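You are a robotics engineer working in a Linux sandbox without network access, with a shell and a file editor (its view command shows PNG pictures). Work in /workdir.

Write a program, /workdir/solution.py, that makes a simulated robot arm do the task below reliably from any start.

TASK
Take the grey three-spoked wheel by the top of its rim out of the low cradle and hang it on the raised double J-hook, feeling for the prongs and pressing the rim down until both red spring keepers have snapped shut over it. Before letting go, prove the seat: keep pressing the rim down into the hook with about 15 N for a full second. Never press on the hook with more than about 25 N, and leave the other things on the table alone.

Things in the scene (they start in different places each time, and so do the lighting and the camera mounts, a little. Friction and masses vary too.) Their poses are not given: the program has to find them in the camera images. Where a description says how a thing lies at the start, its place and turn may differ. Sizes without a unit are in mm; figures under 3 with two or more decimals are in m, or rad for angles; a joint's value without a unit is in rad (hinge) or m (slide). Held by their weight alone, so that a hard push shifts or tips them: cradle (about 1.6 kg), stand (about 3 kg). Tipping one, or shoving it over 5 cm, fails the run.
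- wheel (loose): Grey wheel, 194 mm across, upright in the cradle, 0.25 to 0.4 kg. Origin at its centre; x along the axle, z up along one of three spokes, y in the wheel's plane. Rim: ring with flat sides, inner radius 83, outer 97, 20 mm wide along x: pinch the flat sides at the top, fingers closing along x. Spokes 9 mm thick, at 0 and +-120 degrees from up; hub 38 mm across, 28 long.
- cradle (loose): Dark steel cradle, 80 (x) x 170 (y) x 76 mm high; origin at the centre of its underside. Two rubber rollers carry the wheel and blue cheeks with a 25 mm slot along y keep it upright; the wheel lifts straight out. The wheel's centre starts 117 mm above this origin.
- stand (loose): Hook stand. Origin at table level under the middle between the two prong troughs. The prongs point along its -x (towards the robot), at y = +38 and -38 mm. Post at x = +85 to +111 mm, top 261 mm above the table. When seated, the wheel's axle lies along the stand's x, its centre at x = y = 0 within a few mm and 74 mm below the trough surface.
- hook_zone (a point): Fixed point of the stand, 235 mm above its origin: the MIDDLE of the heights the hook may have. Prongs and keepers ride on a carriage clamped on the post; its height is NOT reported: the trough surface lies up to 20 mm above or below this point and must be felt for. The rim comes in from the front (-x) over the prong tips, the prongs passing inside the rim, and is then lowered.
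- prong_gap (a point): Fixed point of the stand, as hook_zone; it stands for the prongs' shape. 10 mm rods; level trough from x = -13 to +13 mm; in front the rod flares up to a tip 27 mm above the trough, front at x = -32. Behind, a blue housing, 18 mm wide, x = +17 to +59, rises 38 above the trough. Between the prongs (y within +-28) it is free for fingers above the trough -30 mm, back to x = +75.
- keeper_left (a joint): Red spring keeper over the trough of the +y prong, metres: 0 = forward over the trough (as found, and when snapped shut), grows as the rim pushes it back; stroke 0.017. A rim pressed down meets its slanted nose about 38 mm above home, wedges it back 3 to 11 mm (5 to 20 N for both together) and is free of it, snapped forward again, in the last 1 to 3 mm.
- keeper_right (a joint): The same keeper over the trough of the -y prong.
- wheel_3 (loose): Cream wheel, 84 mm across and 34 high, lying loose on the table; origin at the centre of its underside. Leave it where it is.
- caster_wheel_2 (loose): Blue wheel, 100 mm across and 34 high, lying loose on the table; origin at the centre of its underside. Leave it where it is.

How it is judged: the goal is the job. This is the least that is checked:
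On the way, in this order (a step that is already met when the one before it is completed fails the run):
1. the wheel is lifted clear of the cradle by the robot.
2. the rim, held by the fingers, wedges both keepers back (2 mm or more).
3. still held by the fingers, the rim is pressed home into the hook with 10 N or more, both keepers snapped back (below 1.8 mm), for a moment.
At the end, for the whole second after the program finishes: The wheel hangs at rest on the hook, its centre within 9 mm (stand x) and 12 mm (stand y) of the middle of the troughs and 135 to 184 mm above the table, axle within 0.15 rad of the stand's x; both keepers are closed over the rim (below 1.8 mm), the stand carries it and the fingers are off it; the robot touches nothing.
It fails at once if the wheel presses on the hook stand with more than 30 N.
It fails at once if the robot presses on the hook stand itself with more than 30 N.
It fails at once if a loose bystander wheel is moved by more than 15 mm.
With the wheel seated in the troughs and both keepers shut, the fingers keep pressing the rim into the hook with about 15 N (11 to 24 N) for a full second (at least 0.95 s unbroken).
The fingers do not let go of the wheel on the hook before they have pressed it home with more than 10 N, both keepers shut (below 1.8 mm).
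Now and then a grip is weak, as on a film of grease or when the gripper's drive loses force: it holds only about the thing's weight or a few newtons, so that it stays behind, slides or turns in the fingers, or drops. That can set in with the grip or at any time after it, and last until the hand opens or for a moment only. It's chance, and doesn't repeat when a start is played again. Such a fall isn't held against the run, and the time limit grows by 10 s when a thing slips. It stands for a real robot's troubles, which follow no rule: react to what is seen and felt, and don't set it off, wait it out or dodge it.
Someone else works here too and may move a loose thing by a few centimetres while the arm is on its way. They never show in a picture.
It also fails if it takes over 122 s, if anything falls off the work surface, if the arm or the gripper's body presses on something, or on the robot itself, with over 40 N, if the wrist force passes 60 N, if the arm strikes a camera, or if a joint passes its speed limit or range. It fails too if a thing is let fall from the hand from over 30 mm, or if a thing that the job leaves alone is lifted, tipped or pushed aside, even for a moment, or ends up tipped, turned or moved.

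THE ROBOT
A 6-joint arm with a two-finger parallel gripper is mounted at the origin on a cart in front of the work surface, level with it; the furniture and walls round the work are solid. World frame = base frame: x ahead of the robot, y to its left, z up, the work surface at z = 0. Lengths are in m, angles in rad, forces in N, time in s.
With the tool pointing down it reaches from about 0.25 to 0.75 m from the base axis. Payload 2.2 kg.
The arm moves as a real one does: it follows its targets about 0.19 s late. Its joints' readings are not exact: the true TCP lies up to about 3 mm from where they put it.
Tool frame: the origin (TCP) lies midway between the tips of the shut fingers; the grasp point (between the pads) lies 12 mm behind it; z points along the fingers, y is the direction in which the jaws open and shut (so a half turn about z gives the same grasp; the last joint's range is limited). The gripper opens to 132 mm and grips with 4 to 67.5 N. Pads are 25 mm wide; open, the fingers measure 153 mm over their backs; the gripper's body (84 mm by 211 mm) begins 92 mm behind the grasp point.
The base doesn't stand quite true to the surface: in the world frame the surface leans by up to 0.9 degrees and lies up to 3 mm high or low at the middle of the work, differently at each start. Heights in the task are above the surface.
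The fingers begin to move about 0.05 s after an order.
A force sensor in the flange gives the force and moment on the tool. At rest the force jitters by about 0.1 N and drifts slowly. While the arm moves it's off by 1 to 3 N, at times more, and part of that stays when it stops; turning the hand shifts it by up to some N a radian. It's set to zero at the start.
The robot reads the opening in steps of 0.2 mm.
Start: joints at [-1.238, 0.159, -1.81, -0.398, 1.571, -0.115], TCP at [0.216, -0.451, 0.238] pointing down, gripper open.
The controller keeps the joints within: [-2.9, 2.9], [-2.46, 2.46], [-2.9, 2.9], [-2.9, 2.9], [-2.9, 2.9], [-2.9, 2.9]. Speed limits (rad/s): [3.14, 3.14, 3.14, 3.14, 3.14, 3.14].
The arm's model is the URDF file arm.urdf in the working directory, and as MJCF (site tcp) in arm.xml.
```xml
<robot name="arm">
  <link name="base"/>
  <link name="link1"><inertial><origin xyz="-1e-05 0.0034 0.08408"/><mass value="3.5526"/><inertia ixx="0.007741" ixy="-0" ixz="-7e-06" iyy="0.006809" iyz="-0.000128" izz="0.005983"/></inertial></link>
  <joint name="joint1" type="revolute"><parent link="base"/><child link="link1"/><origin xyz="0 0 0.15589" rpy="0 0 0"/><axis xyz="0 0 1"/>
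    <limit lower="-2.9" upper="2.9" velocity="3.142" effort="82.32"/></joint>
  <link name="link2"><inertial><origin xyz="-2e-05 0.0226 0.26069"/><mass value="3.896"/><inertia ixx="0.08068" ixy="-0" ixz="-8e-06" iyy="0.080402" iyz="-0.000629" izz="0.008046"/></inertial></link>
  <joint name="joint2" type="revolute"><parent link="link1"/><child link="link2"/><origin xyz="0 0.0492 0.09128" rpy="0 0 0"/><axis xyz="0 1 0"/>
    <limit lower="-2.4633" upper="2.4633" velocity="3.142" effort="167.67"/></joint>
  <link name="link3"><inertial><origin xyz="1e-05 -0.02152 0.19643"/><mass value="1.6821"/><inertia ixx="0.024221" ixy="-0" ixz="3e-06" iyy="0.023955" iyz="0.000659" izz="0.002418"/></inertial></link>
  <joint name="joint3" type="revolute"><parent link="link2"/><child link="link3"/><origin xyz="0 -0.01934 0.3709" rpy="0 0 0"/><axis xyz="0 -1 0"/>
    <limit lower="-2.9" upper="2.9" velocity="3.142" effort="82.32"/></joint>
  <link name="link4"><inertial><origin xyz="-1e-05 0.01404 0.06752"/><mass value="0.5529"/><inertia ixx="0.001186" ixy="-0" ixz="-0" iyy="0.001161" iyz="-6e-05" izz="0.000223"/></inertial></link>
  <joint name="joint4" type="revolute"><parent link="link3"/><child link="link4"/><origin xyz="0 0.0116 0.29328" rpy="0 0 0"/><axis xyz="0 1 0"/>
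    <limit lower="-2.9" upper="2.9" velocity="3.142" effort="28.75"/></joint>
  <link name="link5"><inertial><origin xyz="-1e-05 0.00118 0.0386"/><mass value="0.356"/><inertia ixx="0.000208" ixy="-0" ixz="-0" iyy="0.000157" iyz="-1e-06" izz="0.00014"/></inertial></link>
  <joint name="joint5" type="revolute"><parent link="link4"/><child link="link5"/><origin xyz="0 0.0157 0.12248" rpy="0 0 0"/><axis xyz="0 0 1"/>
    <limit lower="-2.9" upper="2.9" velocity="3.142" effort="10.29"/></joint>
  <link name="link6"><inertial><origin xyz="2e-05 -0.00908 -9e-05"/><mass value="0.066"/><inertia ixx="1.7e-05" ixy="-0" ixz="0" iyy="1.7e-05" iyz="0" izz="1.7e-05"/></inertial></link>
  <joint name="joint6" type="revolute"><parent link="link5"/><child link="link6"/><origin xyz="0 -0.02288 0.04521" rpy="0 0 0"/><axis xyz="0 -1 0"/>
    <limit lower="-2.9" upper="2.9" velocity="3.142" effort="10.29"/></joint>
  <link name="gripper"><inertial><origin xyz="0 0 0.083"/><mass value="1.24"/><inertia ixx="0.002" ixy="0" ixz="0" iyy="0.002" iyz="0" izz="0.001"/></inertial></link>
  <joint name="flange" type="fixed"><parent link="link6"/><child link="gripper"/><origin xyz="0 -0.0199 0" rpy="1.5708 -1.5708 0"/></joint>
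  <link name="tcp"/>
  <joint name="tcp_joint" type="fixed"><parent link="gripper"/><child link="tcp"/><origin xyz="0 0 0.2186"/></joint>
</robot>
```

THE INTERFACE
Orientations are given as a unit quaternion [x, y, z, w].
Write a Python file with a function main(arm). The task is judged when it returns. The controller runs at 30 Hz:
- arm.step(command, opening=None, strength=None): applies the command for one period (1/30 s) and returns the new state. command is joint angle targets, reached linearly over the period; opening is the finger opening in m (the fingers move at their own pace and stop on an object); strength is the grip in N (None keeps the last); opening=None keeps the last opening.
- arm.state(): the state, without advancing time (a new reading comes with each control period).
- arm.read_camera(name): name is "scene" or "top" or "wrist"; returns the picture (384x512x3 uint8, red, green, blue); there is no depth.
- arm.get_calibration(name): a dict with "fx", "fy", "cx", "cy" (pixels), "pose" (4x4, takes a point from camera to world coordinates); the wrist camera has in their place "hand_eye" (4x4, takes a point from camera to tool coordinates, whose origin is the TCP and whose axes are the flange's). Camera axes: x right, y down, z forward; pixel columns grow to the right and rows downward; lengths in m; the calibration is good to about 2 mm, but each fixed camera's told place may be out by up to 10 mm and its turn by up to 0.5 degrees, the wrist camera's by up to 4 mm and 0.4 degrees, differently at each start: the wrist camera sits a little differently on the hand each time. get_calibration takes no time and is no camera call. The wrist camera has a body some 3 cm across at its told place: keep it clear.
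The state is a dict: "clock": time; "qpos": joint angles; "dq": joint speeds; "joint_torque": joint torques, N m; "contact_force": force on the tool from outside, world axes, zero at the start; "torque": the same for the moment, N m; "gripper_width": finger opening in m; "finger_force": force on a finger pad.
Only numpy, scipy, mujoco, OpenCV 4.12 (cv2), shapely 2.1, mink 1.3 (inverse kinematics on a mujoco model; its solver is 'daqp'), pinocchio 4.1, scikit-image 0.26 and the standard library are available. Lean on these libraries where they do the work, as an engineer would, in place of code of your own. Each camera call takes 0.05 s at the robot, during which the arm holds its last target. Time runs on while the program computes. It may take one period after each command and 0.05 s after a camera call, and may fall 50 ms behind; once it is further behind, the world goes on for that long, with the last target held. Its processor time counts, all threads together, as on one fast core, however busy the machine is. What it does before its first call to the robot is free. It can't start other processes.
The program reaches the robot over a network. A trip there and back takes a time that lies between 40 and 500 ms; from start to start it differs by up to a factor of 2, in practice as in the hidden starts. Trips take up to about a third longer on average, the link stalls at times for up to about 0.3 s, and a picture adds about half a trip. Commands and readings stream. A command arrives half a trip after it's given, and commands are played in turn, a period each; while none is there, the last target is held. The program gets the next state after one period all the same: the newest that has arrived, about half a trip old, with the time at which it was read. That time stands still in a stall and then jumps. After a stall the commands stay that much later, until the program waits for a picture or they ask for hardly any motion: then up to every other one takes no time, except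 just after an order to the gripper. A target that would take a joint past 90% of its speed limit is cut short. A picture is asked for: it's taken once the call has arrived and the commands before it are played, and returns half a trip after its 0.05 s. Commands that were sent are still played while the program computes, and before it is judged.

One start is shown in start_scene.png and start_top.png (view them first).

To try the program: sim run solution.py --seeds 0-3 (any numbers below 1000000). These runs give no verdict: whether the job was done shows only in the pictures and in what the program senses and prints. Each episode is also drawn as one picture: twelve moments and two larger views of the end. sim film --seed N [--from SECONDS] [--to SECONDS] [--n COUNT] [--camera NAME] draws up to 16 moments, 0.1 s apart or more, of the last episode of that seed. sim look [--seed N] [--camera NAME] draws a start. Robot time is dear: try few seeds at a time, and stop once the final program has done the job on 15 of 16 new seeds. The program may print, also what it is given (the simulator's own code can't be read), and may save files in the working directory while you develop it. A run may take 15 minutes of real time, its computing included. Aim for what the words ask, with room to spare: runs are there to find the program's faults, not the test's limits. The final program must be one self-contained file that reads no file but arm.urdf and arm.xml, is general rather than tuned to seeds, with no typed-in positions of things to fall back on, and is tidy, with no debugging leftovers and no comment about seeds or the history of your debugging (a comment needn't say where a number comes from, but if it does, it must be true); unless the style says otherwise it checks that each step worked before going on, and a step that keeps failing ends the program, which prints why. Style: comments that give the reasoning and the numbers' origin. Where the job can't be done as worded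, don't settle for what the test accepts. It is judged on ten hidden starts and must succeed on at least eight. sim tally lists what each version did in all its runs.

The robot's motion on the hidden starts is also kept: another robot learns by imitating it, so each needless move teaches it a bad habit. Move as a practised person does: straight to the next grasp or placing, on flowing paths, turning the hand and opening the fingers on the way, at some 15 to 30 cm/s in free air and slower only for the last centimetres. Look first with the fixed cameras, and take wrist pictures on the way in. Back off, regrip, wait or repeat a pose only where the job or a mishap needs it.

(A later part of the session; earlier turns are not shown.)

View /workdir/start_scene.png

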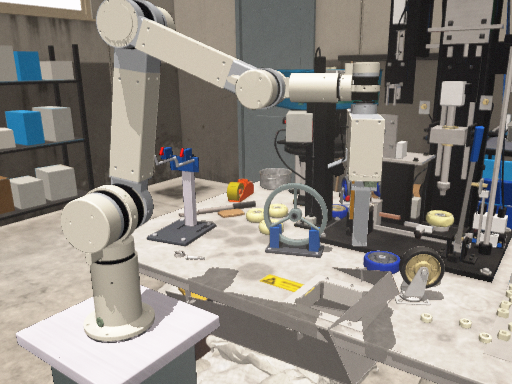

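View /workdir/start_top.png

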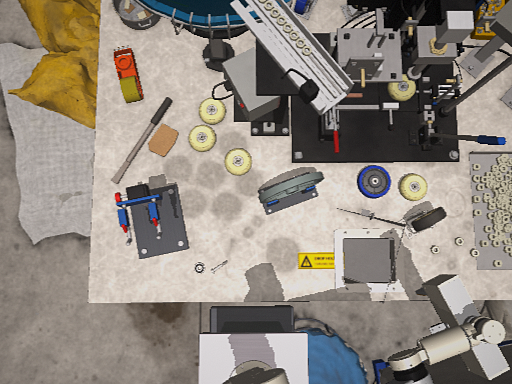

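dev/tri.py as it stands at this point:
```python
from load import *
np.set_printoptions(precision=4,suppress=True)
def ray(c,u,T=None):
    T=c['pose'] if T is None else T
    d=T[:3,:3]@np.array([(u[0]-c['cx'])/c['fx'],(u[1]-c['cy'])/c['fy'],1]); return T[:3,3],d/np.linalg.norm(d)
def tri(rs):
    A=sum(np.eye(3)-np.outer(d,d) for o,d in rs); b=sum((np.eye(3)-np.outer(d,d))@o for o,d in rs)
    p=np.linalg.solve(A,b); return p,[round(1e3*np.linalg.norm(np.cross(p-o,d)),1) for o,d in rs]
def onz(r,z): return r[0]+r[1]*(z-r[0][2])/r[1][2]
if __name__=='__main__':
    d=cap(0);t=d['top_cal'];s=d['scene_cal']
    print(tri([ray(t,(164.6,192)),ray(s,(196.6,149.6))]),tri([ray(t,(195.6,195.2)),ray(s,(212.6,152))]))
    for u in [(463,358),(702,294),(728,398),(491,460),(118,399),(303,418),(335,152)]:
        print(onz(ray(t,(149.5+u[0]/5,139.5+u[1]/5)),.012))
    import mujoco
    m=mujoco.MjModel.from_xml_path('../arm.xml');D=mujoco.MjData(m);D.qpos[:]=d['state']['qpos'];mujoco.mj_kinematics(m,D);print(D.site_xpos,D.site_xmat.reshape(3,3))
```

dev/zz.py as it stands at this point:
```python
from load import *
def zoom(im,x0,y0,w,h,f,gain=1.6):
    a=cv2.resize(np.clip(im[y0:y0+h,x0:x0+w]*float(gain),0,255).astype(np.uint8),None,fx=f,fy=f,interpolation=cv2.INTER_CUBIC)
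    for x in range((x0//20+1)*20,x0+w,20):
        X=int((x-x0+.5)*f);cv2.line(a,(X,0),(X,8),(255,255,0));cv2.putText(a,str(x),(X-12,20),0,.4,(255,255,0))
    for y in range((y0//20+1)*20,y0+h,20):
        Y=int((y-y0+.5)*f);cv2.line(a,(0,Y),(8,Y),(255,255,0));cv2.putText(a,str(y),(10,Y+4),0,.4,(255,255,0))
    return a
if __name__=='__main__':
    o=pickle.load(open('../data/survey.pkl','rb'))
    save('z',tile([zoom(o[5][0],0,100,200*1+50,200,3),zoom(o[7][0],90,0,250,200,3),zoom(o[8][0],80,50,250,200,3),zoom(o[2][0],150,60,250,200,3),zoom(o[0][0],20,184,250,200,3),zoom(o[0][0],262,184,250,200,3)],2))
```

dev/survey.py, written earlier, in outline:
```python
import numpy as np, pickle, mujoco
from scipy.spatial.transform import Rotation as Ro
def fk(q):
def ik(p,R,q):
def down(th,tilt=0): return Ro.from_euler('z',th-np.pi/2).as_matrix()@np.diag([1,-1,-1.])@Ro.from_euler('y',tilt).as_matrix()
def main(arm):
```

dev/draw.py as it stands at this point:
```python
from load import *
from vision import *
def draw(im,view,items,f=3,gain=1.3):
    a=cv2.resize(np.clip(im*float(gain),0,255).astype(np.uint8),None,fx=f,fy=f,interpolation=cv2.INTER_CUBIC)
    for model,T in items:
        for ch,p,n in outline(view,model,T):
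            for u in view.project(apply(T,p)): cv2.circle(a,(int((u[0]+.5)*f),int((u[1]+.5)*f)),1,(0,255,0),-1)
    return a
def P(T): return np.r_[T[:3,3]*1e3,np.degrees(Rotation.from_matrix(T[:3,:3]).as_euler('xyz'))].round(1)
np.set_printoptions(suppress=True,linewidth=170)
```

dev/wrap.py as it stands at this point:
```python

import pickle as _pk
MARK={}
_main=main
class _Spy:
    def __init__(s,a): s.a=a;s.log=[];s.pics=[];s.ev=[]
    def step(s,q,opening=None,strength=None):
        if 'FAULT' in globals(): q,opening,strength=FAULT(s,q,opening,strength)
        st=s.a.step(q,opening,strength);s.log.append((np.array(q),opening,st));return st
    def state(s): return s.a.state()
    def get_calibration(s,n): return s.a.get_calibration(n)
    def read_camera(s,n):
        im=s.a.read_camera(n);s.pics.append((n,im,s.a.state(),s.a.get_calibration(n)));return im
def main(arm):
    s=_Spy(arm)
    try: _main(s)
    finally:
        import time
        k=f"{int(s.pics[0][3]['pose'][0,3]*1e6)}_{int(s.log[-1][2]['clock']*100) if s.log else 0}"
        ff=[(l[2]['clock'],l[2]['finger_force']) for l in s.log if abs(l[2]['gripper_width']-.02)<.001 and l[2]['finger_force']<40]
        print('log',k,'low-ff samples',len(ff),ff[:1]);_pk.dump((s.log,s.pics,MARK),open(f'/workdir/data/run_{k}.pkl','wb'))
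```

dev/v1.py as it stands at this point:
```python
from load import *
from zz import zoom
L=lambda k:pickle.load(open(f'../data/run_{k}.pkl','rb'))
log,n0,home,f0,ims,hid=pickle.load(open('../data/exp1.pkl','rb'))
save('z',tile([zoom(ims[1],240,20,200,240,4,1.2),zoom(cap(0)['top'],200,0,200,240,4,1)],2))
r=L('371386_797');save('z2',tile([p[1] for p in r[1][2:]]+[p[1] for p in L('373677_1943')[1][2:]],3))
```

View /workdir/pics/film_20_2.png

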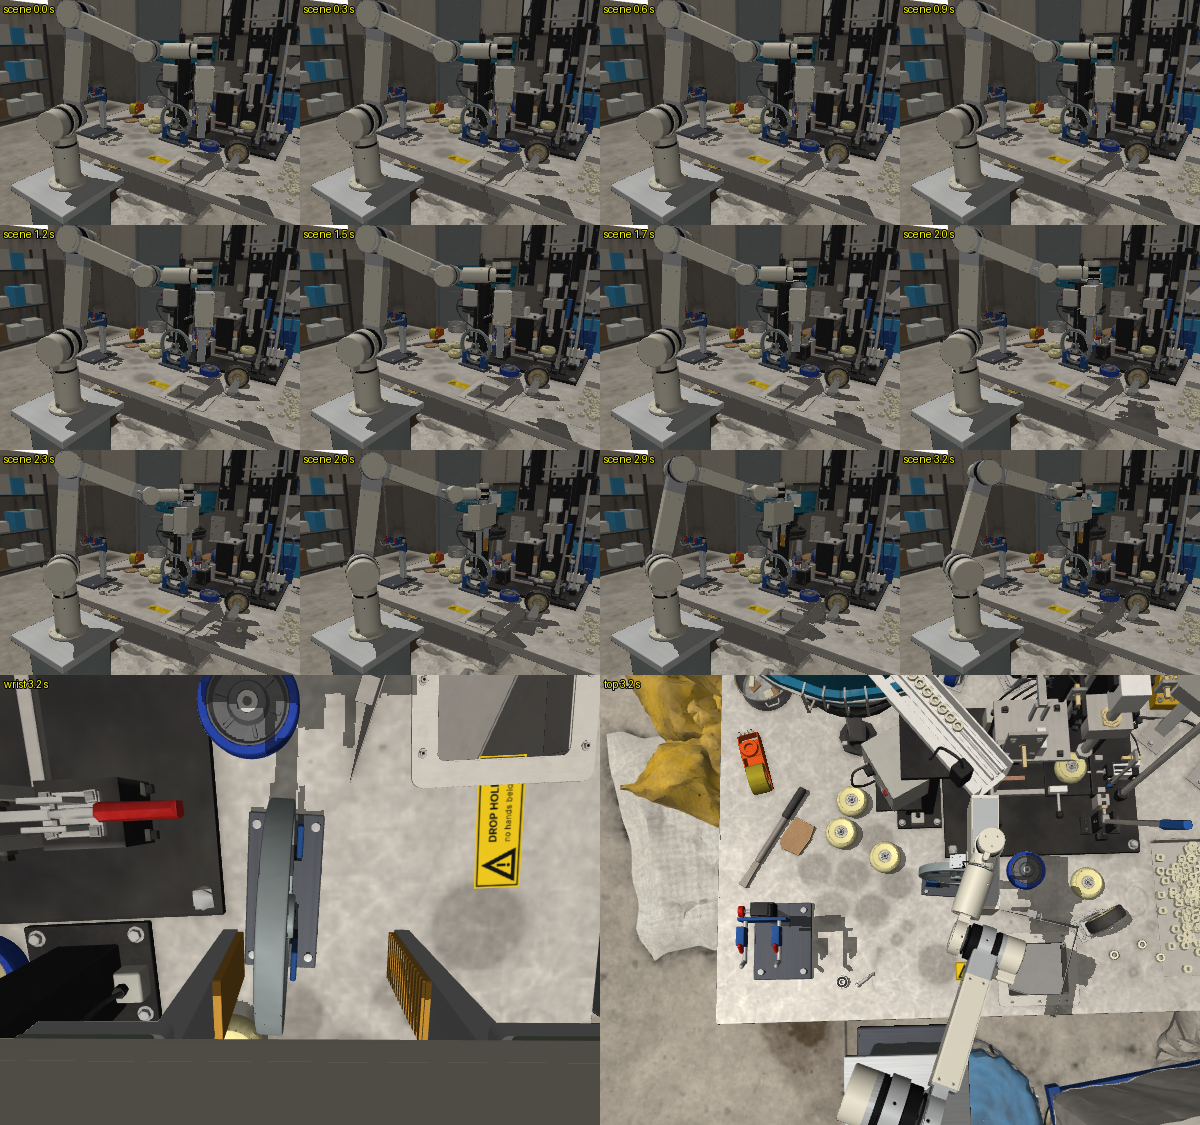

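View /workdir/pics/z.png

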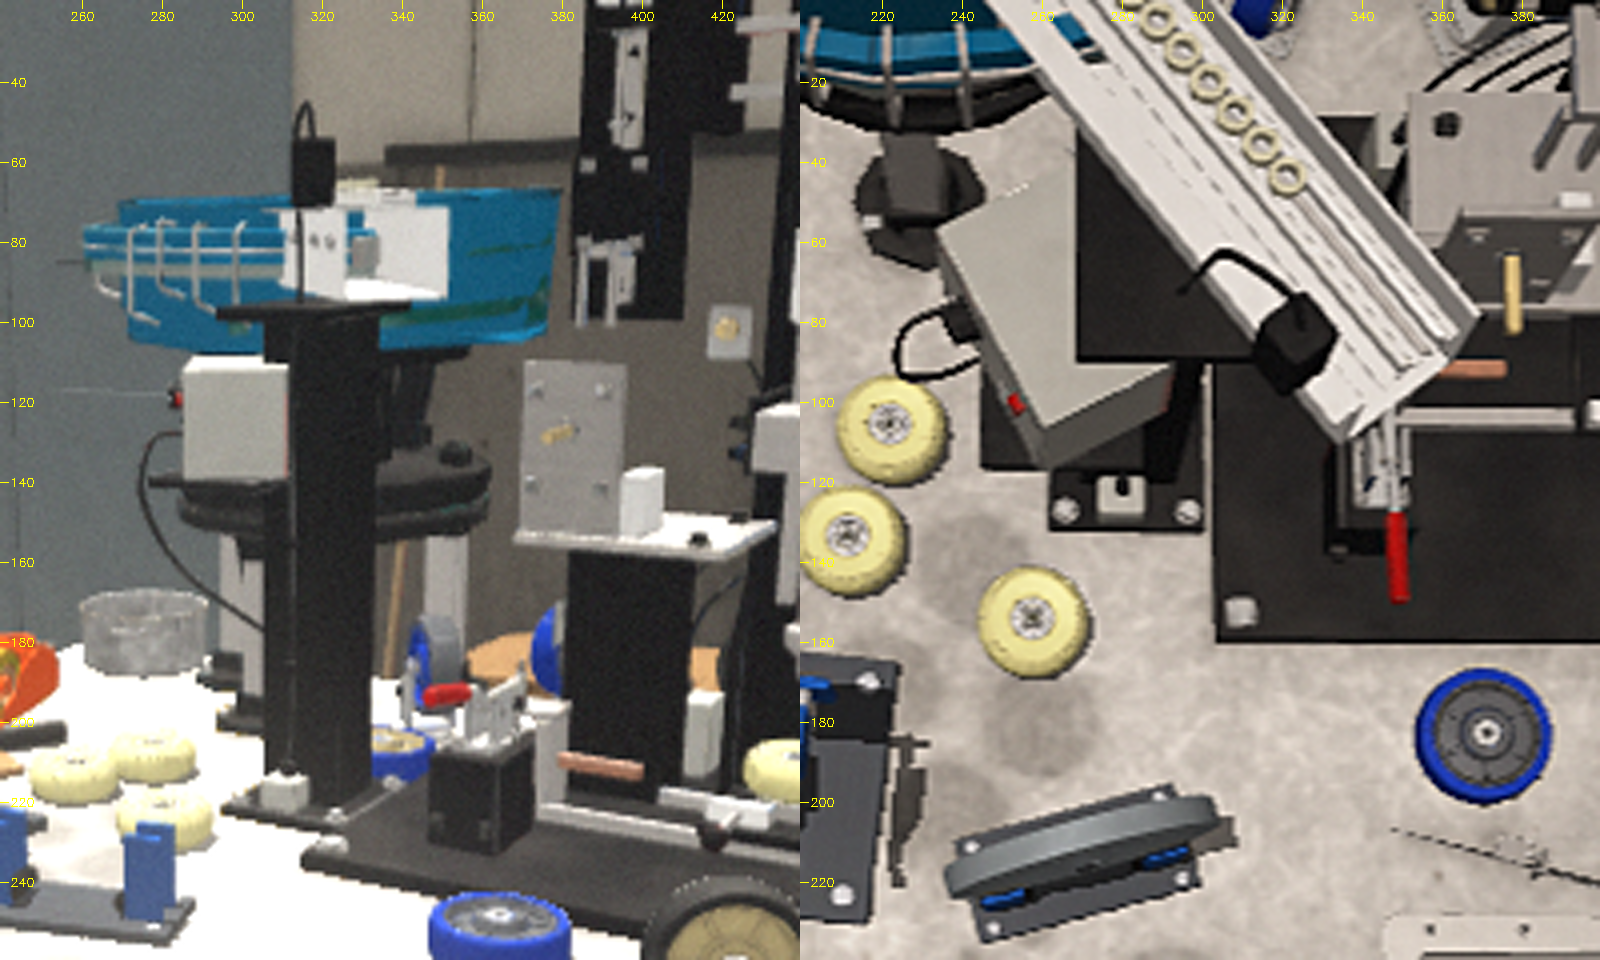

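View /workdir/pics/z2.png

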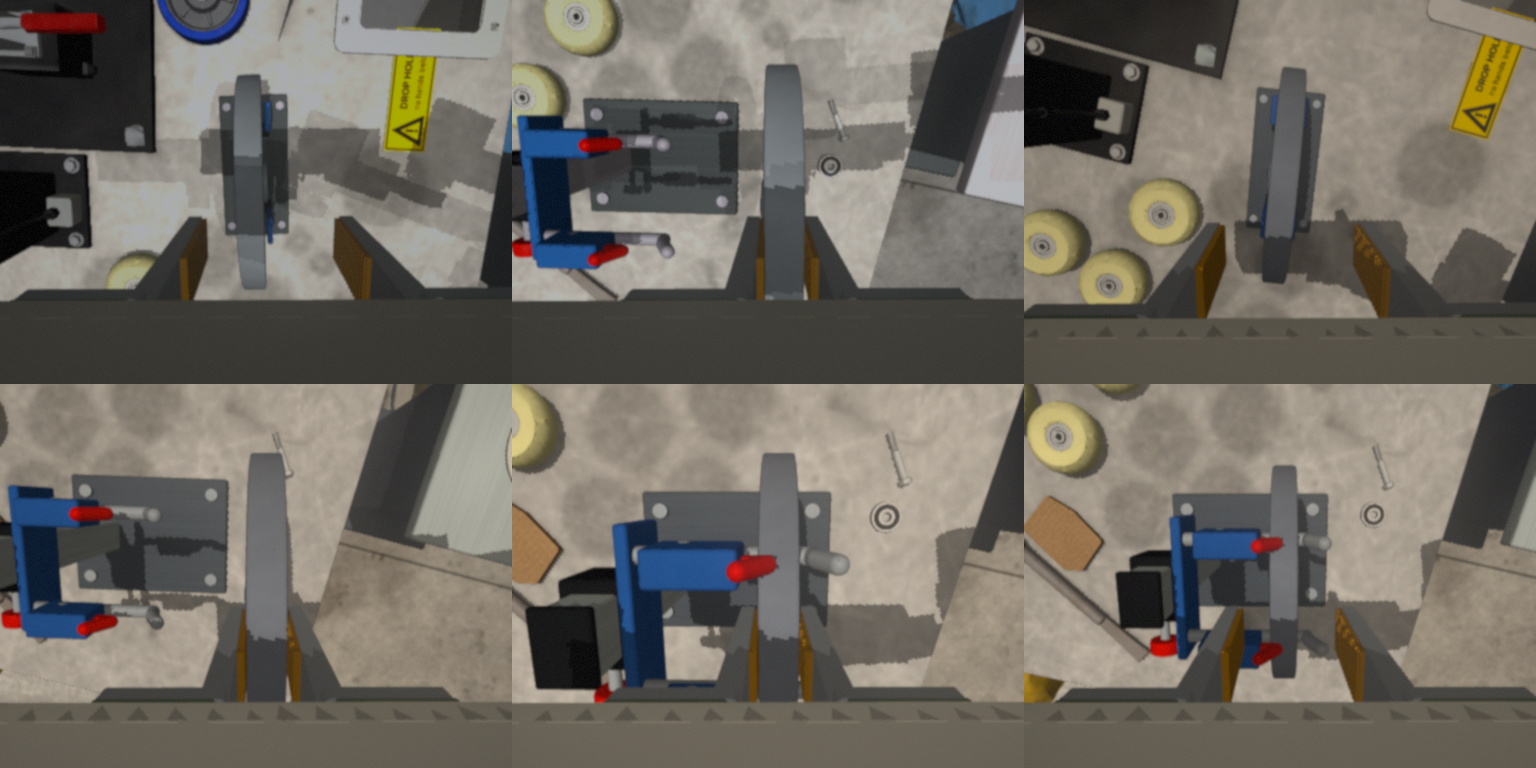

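```bash
cd /workdir/dev; cat > v2.py <<'E'
from tri import *
from zz import zoom
import mujoco
from survey import fk
L=lambda k:pickle.load(open(f'../data/run_{k}.pkl','rb'))
t=cap(0)['top_cal'];s=cap(0)['scene_cal']
for n,a,b in [('near corner bottom',(335,109.5),(325,94)),('near corner top',(339,102),(325,72)),('far bottom',(362,91),(351,94)),('far top',(369,78),(351,72)),('sensor',(321,90),(318,54)),('box bot',(261,116),(286,139)),('box top',(261,106),(286,111)),('plate',(269,89),(294,97)),('handle',(349,149),(346,194)),('plate corner',(303,159),(315,232))]:
    print(n,tri([ray(t,a),ray(s,b)]))
for k in('341412_303','334666_308'):
    log=L(k)[0]
    for l in log[-6:]:
        T=fk(l[2]['qpos']);print(l[2]['clock'],T[:3,3],T[:3,1],l[2]['contact_force'],fk(l[0])[:3,3])
for i in range(12):
    d=cap(i);from draw import View
    c=d['top_cal'];v=View(d['top'],c,c['pose']);u=v.project(np.array([.665,-.17,.44])).astype(int);
    a=zoom(d['top'],u[0]-60,u[1]-55,110,75,3,1);cv2.circle(a,(181,166),3,(255,0,0),-1);(I:=globals().setdefault('I',[])).append(a)
save('z',tile(I,4))
E
python3 v2.py; cd ..; sim film --seed 5 --from 2.6 --to 3.2 --n 4 --camera top;  sim film --seed 5 --from 2.6 --to 3.2 --n 4 --camera scene
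```

View /workdir/pics/z.png

```text
near corner bottom (array([ 0.6823, -0.1542,  0.4576]), [np.float64(2.5), np.float64(2.5)])
near corner top (array([ 0.6789, -0.1543,  0.5203]), [np.float64(4.3), np.float64(4.3)])
far bottom (array([ 0.7257, -0.2159,  0.4536]), [np.float64(4.8), np.float64(4.8)])
far top (array([ 0.7293, -0.2154,  0.5174]), [np.float64(2.9), np.float64(2.9)])
sensor (array([ 0.6897, -0.1184,  0.5708]), [np.float64(11.3), np.float64(11.3)])
box bot (array([0.7122, 0.0041, 0.3118]), [np.float64(1.7), np.float64(1.7)])
box top (array([0.7091, 0.0021, 0.4032]), [np.float64(4.1), np.float64(4.1)])
plate (array([ 0.7333, -0.0151,  0.4461]), [np.float64(3.9), np.float64(3.9)])
handle (array([ 0.6635, -0.2346,  0.1634]), [np.float64(1.0), np.float64(1.0)])
plate corner (array([ 0.6671, -0.1236,  0.0205]), [np.float64(2.9), np.float64(2.9)])
2.8417 [ 0.5063 -0.2132  0.2616] [-0.9996 -0.0288 -0.0072] [-0.8022 -1.3198 -1.6157] [ 0.5889 -0.143   0.2644]
2.875 [ 0.5135 -0.2073  0.2621] [-0.9998 -0.0185 -0.0073] [-1.4513 -0.6233 -0.6909] [ 0.592  -0.1404  0.2646]
2.9083 [ 0.5207 -0.2014  0.2627] [-0.9999 -0.0084 -0.0075] [-1.8584 -0.5127 -1.1634] [ 0.5943 -0.1385  0.2648]
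2.9667 [ 0.5333 -0.1911  0.2637] [-0.9999  0.0096 -0.0076] [-0.4821 -1.8954  0.7546] [ 0.5958 -0.1373  0.2649]
2.9917 [ 0.5386 -0.1866  0.2641] [-0.9998  0.0171 -0.0077] [-0.0112 -1.8216  0.308 ] [ 0.5967 -0.1365  0.265 ]
3.0333 [ 0.5475 -0.1794  0.2648] [-0.9995  0.0294 -0.0078] [-0.1719 -1.4534  0.5583] [ 0.5971 -0.1362  0.265 ]
2.9083 [ 0.5372 -0.2397  0.2653] [-0.9992 -0.0382 -0.0102] [ 1.5891 -0.5823 -0.1858] [ 0.6114 -0.1879  0.2649]
2.95 [ 0.5469 -0.2333  0.2661] [-0.9996 -0.026  -0.0104] [ 2.0379 -0.2845  0.3946] [ 0.6125 -0.1872  0.2649]
2.9833 [ 0.5546 -0.2283  0.2667] [-0.9998 -0.0165 -0.0106] [ 2.5016 -1.3895  1.0432] [ 0.613  -0.1869  0.265 ]
3.0167 [ 0.5622 -0.2232  0.2672] [-0.9999 -0.0074 -0.0108] [ 2.0524 -0.5722  0.6329] [ 0.6133 -0.1867  0.265 ]
3.05 [ 0.5695 -0.2184  0.2678] [-0.9999  0.0015 -0.0109] [ 1.728  -0.5947 -1.3924] [ 0.6133 -0.1867  0.265 ]
3.0833 [ 0.5764 -0.2138  0.2683] [-0.9999  0.0098 -0.0111] [ 1.2266  0.4115 -0.3678] [ 0.6133 -0.1867  0.265 ]
picture: /workdir/pics/part_0_5.png
picture: /workdir/pics/part_1_5.png
```

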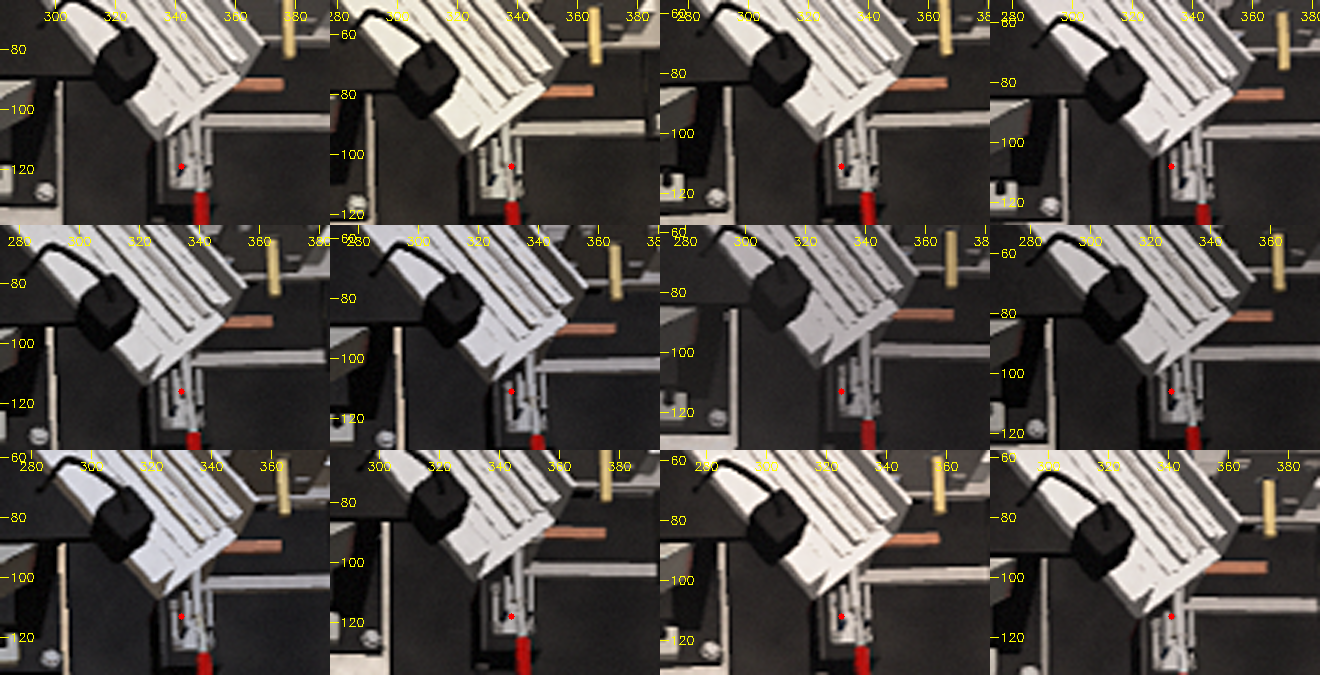

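```bash
cd /workdir/dev; cat > replay.py <<'E'
from draw import *
import glob,os
src=open('/workdir/dev/vision.py').read()+open('/workdir/dev/robot.py').read()+open('/workdir/dev/job.py').read()
os.chdir('/workdir');exec(src)
L=lambda k:pickle.load(open(f'/workdir/data/run_{k}.pkl','rb'))
class Fake:
    def __init__(s,pics): s.p=pics;s.i=2
    def state(s): return s.p[s.i][2]
    def get_calibration(s,n): return s.p[s.i][3]
    def read_camera(s,n): return s.p[s.i][1]
    def step(s,*a): return s.state()
def views(k):
    pics=L(k)[1];f=Fake(pics);r=Robot(f)
    top,scene=[View(p[1],p[3],p[3]['pose']) for p in pics[:2]]
    for i in range(2,len(pics)):
        if pics[i][0]!='wrist': continue
        f.i=i;yield r,r.wrist_view(),pics[i][1],top,scene
E
cat > v3.py <<'E'
from replay import *
ims=[]
for k in('371386_797','373677_1943','338059_1970','356187_1832'):
    for i,(r,v,im,top,scene) in enumerate(views(k)):
        if i!=1: continue
        g=find_hook(top);steps=(0.005,0.005,0.01,0.08)
        pose,score=search(lambda p:v.score(HOOK_CUES,p),around((*g[:2,3],0.235,yaw_of(g)),(0.06,0.06,0.02,0.24),steps),steps)
        T,share=fit(v,HOOK,frame(*pose),(0.005,0.005,0.015,0.008,0.008,0.05),(8,6,4,3,2,2));print(pose,score,P(T),share)
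        hand=r.tool()@DOWN.T
        W,s=fit(v,[(RIM,'edge')],hand@frame(z=-.068),(0.0005,0.01,0.02,1e-4,0.003,0.01),(10,6,4,3,2,2));print(P(np.linalg.inv(hand)@W),s)
        im=im.copy();im[v.hidden>0,0]+=30
        ims.append(draw(im,v,[(HOOK,T),([(RIM,'edge')],W)],3)[150:1000,:1000])
save('z',tile(ims,2))
from survey import fk
from zz import zoom
ims=[]
for i in(0,1,2,3):
    d=cap(i);c=d['scene_cal'];v=View(d['scene'],c,c['pose']);T=fk(d['state']['qpos']);a=zoom(d['scene'],310,70,100,190,5,1)
    for p in v.project(apply(T,np.r_[box((-42,42),(-105.5,105.5),(-104,-208)),box((-12.5,12.5),(76,),(0,))])): cv2.circle(a,(int((p[0]-309.5)*5),int((p[1]-69.5)*5)),3,(255,0,0),-1)
    ims.append(a)
save('z2',tile(ims,4))
E
OMP_NUM_THREADS=1 python3 v3.py
```

View /workdir/pics/z.png

View /workdir/pics/z2.png

```text
[0.51       0.18433333 0.235      0.01333333] 0.7786228561401367 [516.2 188.1 236.9  -0.    0.2   4.9] 0.2612244897959184
[ -0.1  -1.9 -71.8   0.   -0.   -0. ] 0.7387387387387387
[0.44433333 0.234      0.215      0.17      ] 0.7883382415771485 [443.4 233.2 227.9   0.    0.7  12.1] 0.7907949790794979
[ -0.1   0.7 -51.9  -0.    0.   -0.3] 0.7256637168141593
[0.466      0.259      0.225      0.29666667] 0.7424765396118164 [466.  260.  234.3   0.1   0.2  19.2] 0.9371980676328503
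[ -0.3  -1.  -76.8  -0.   -0.1   0.1] 0.9017857142857143
[0.501      0.19566667 0.215      0.34666667] 0.8530755233764649 [501.9 192.4 216.    0.3   0.8  22.9] 0.7807017543859649
[  0.   -2.8 -65.3   0.    0.    0.1] 0.7966101694915254
```

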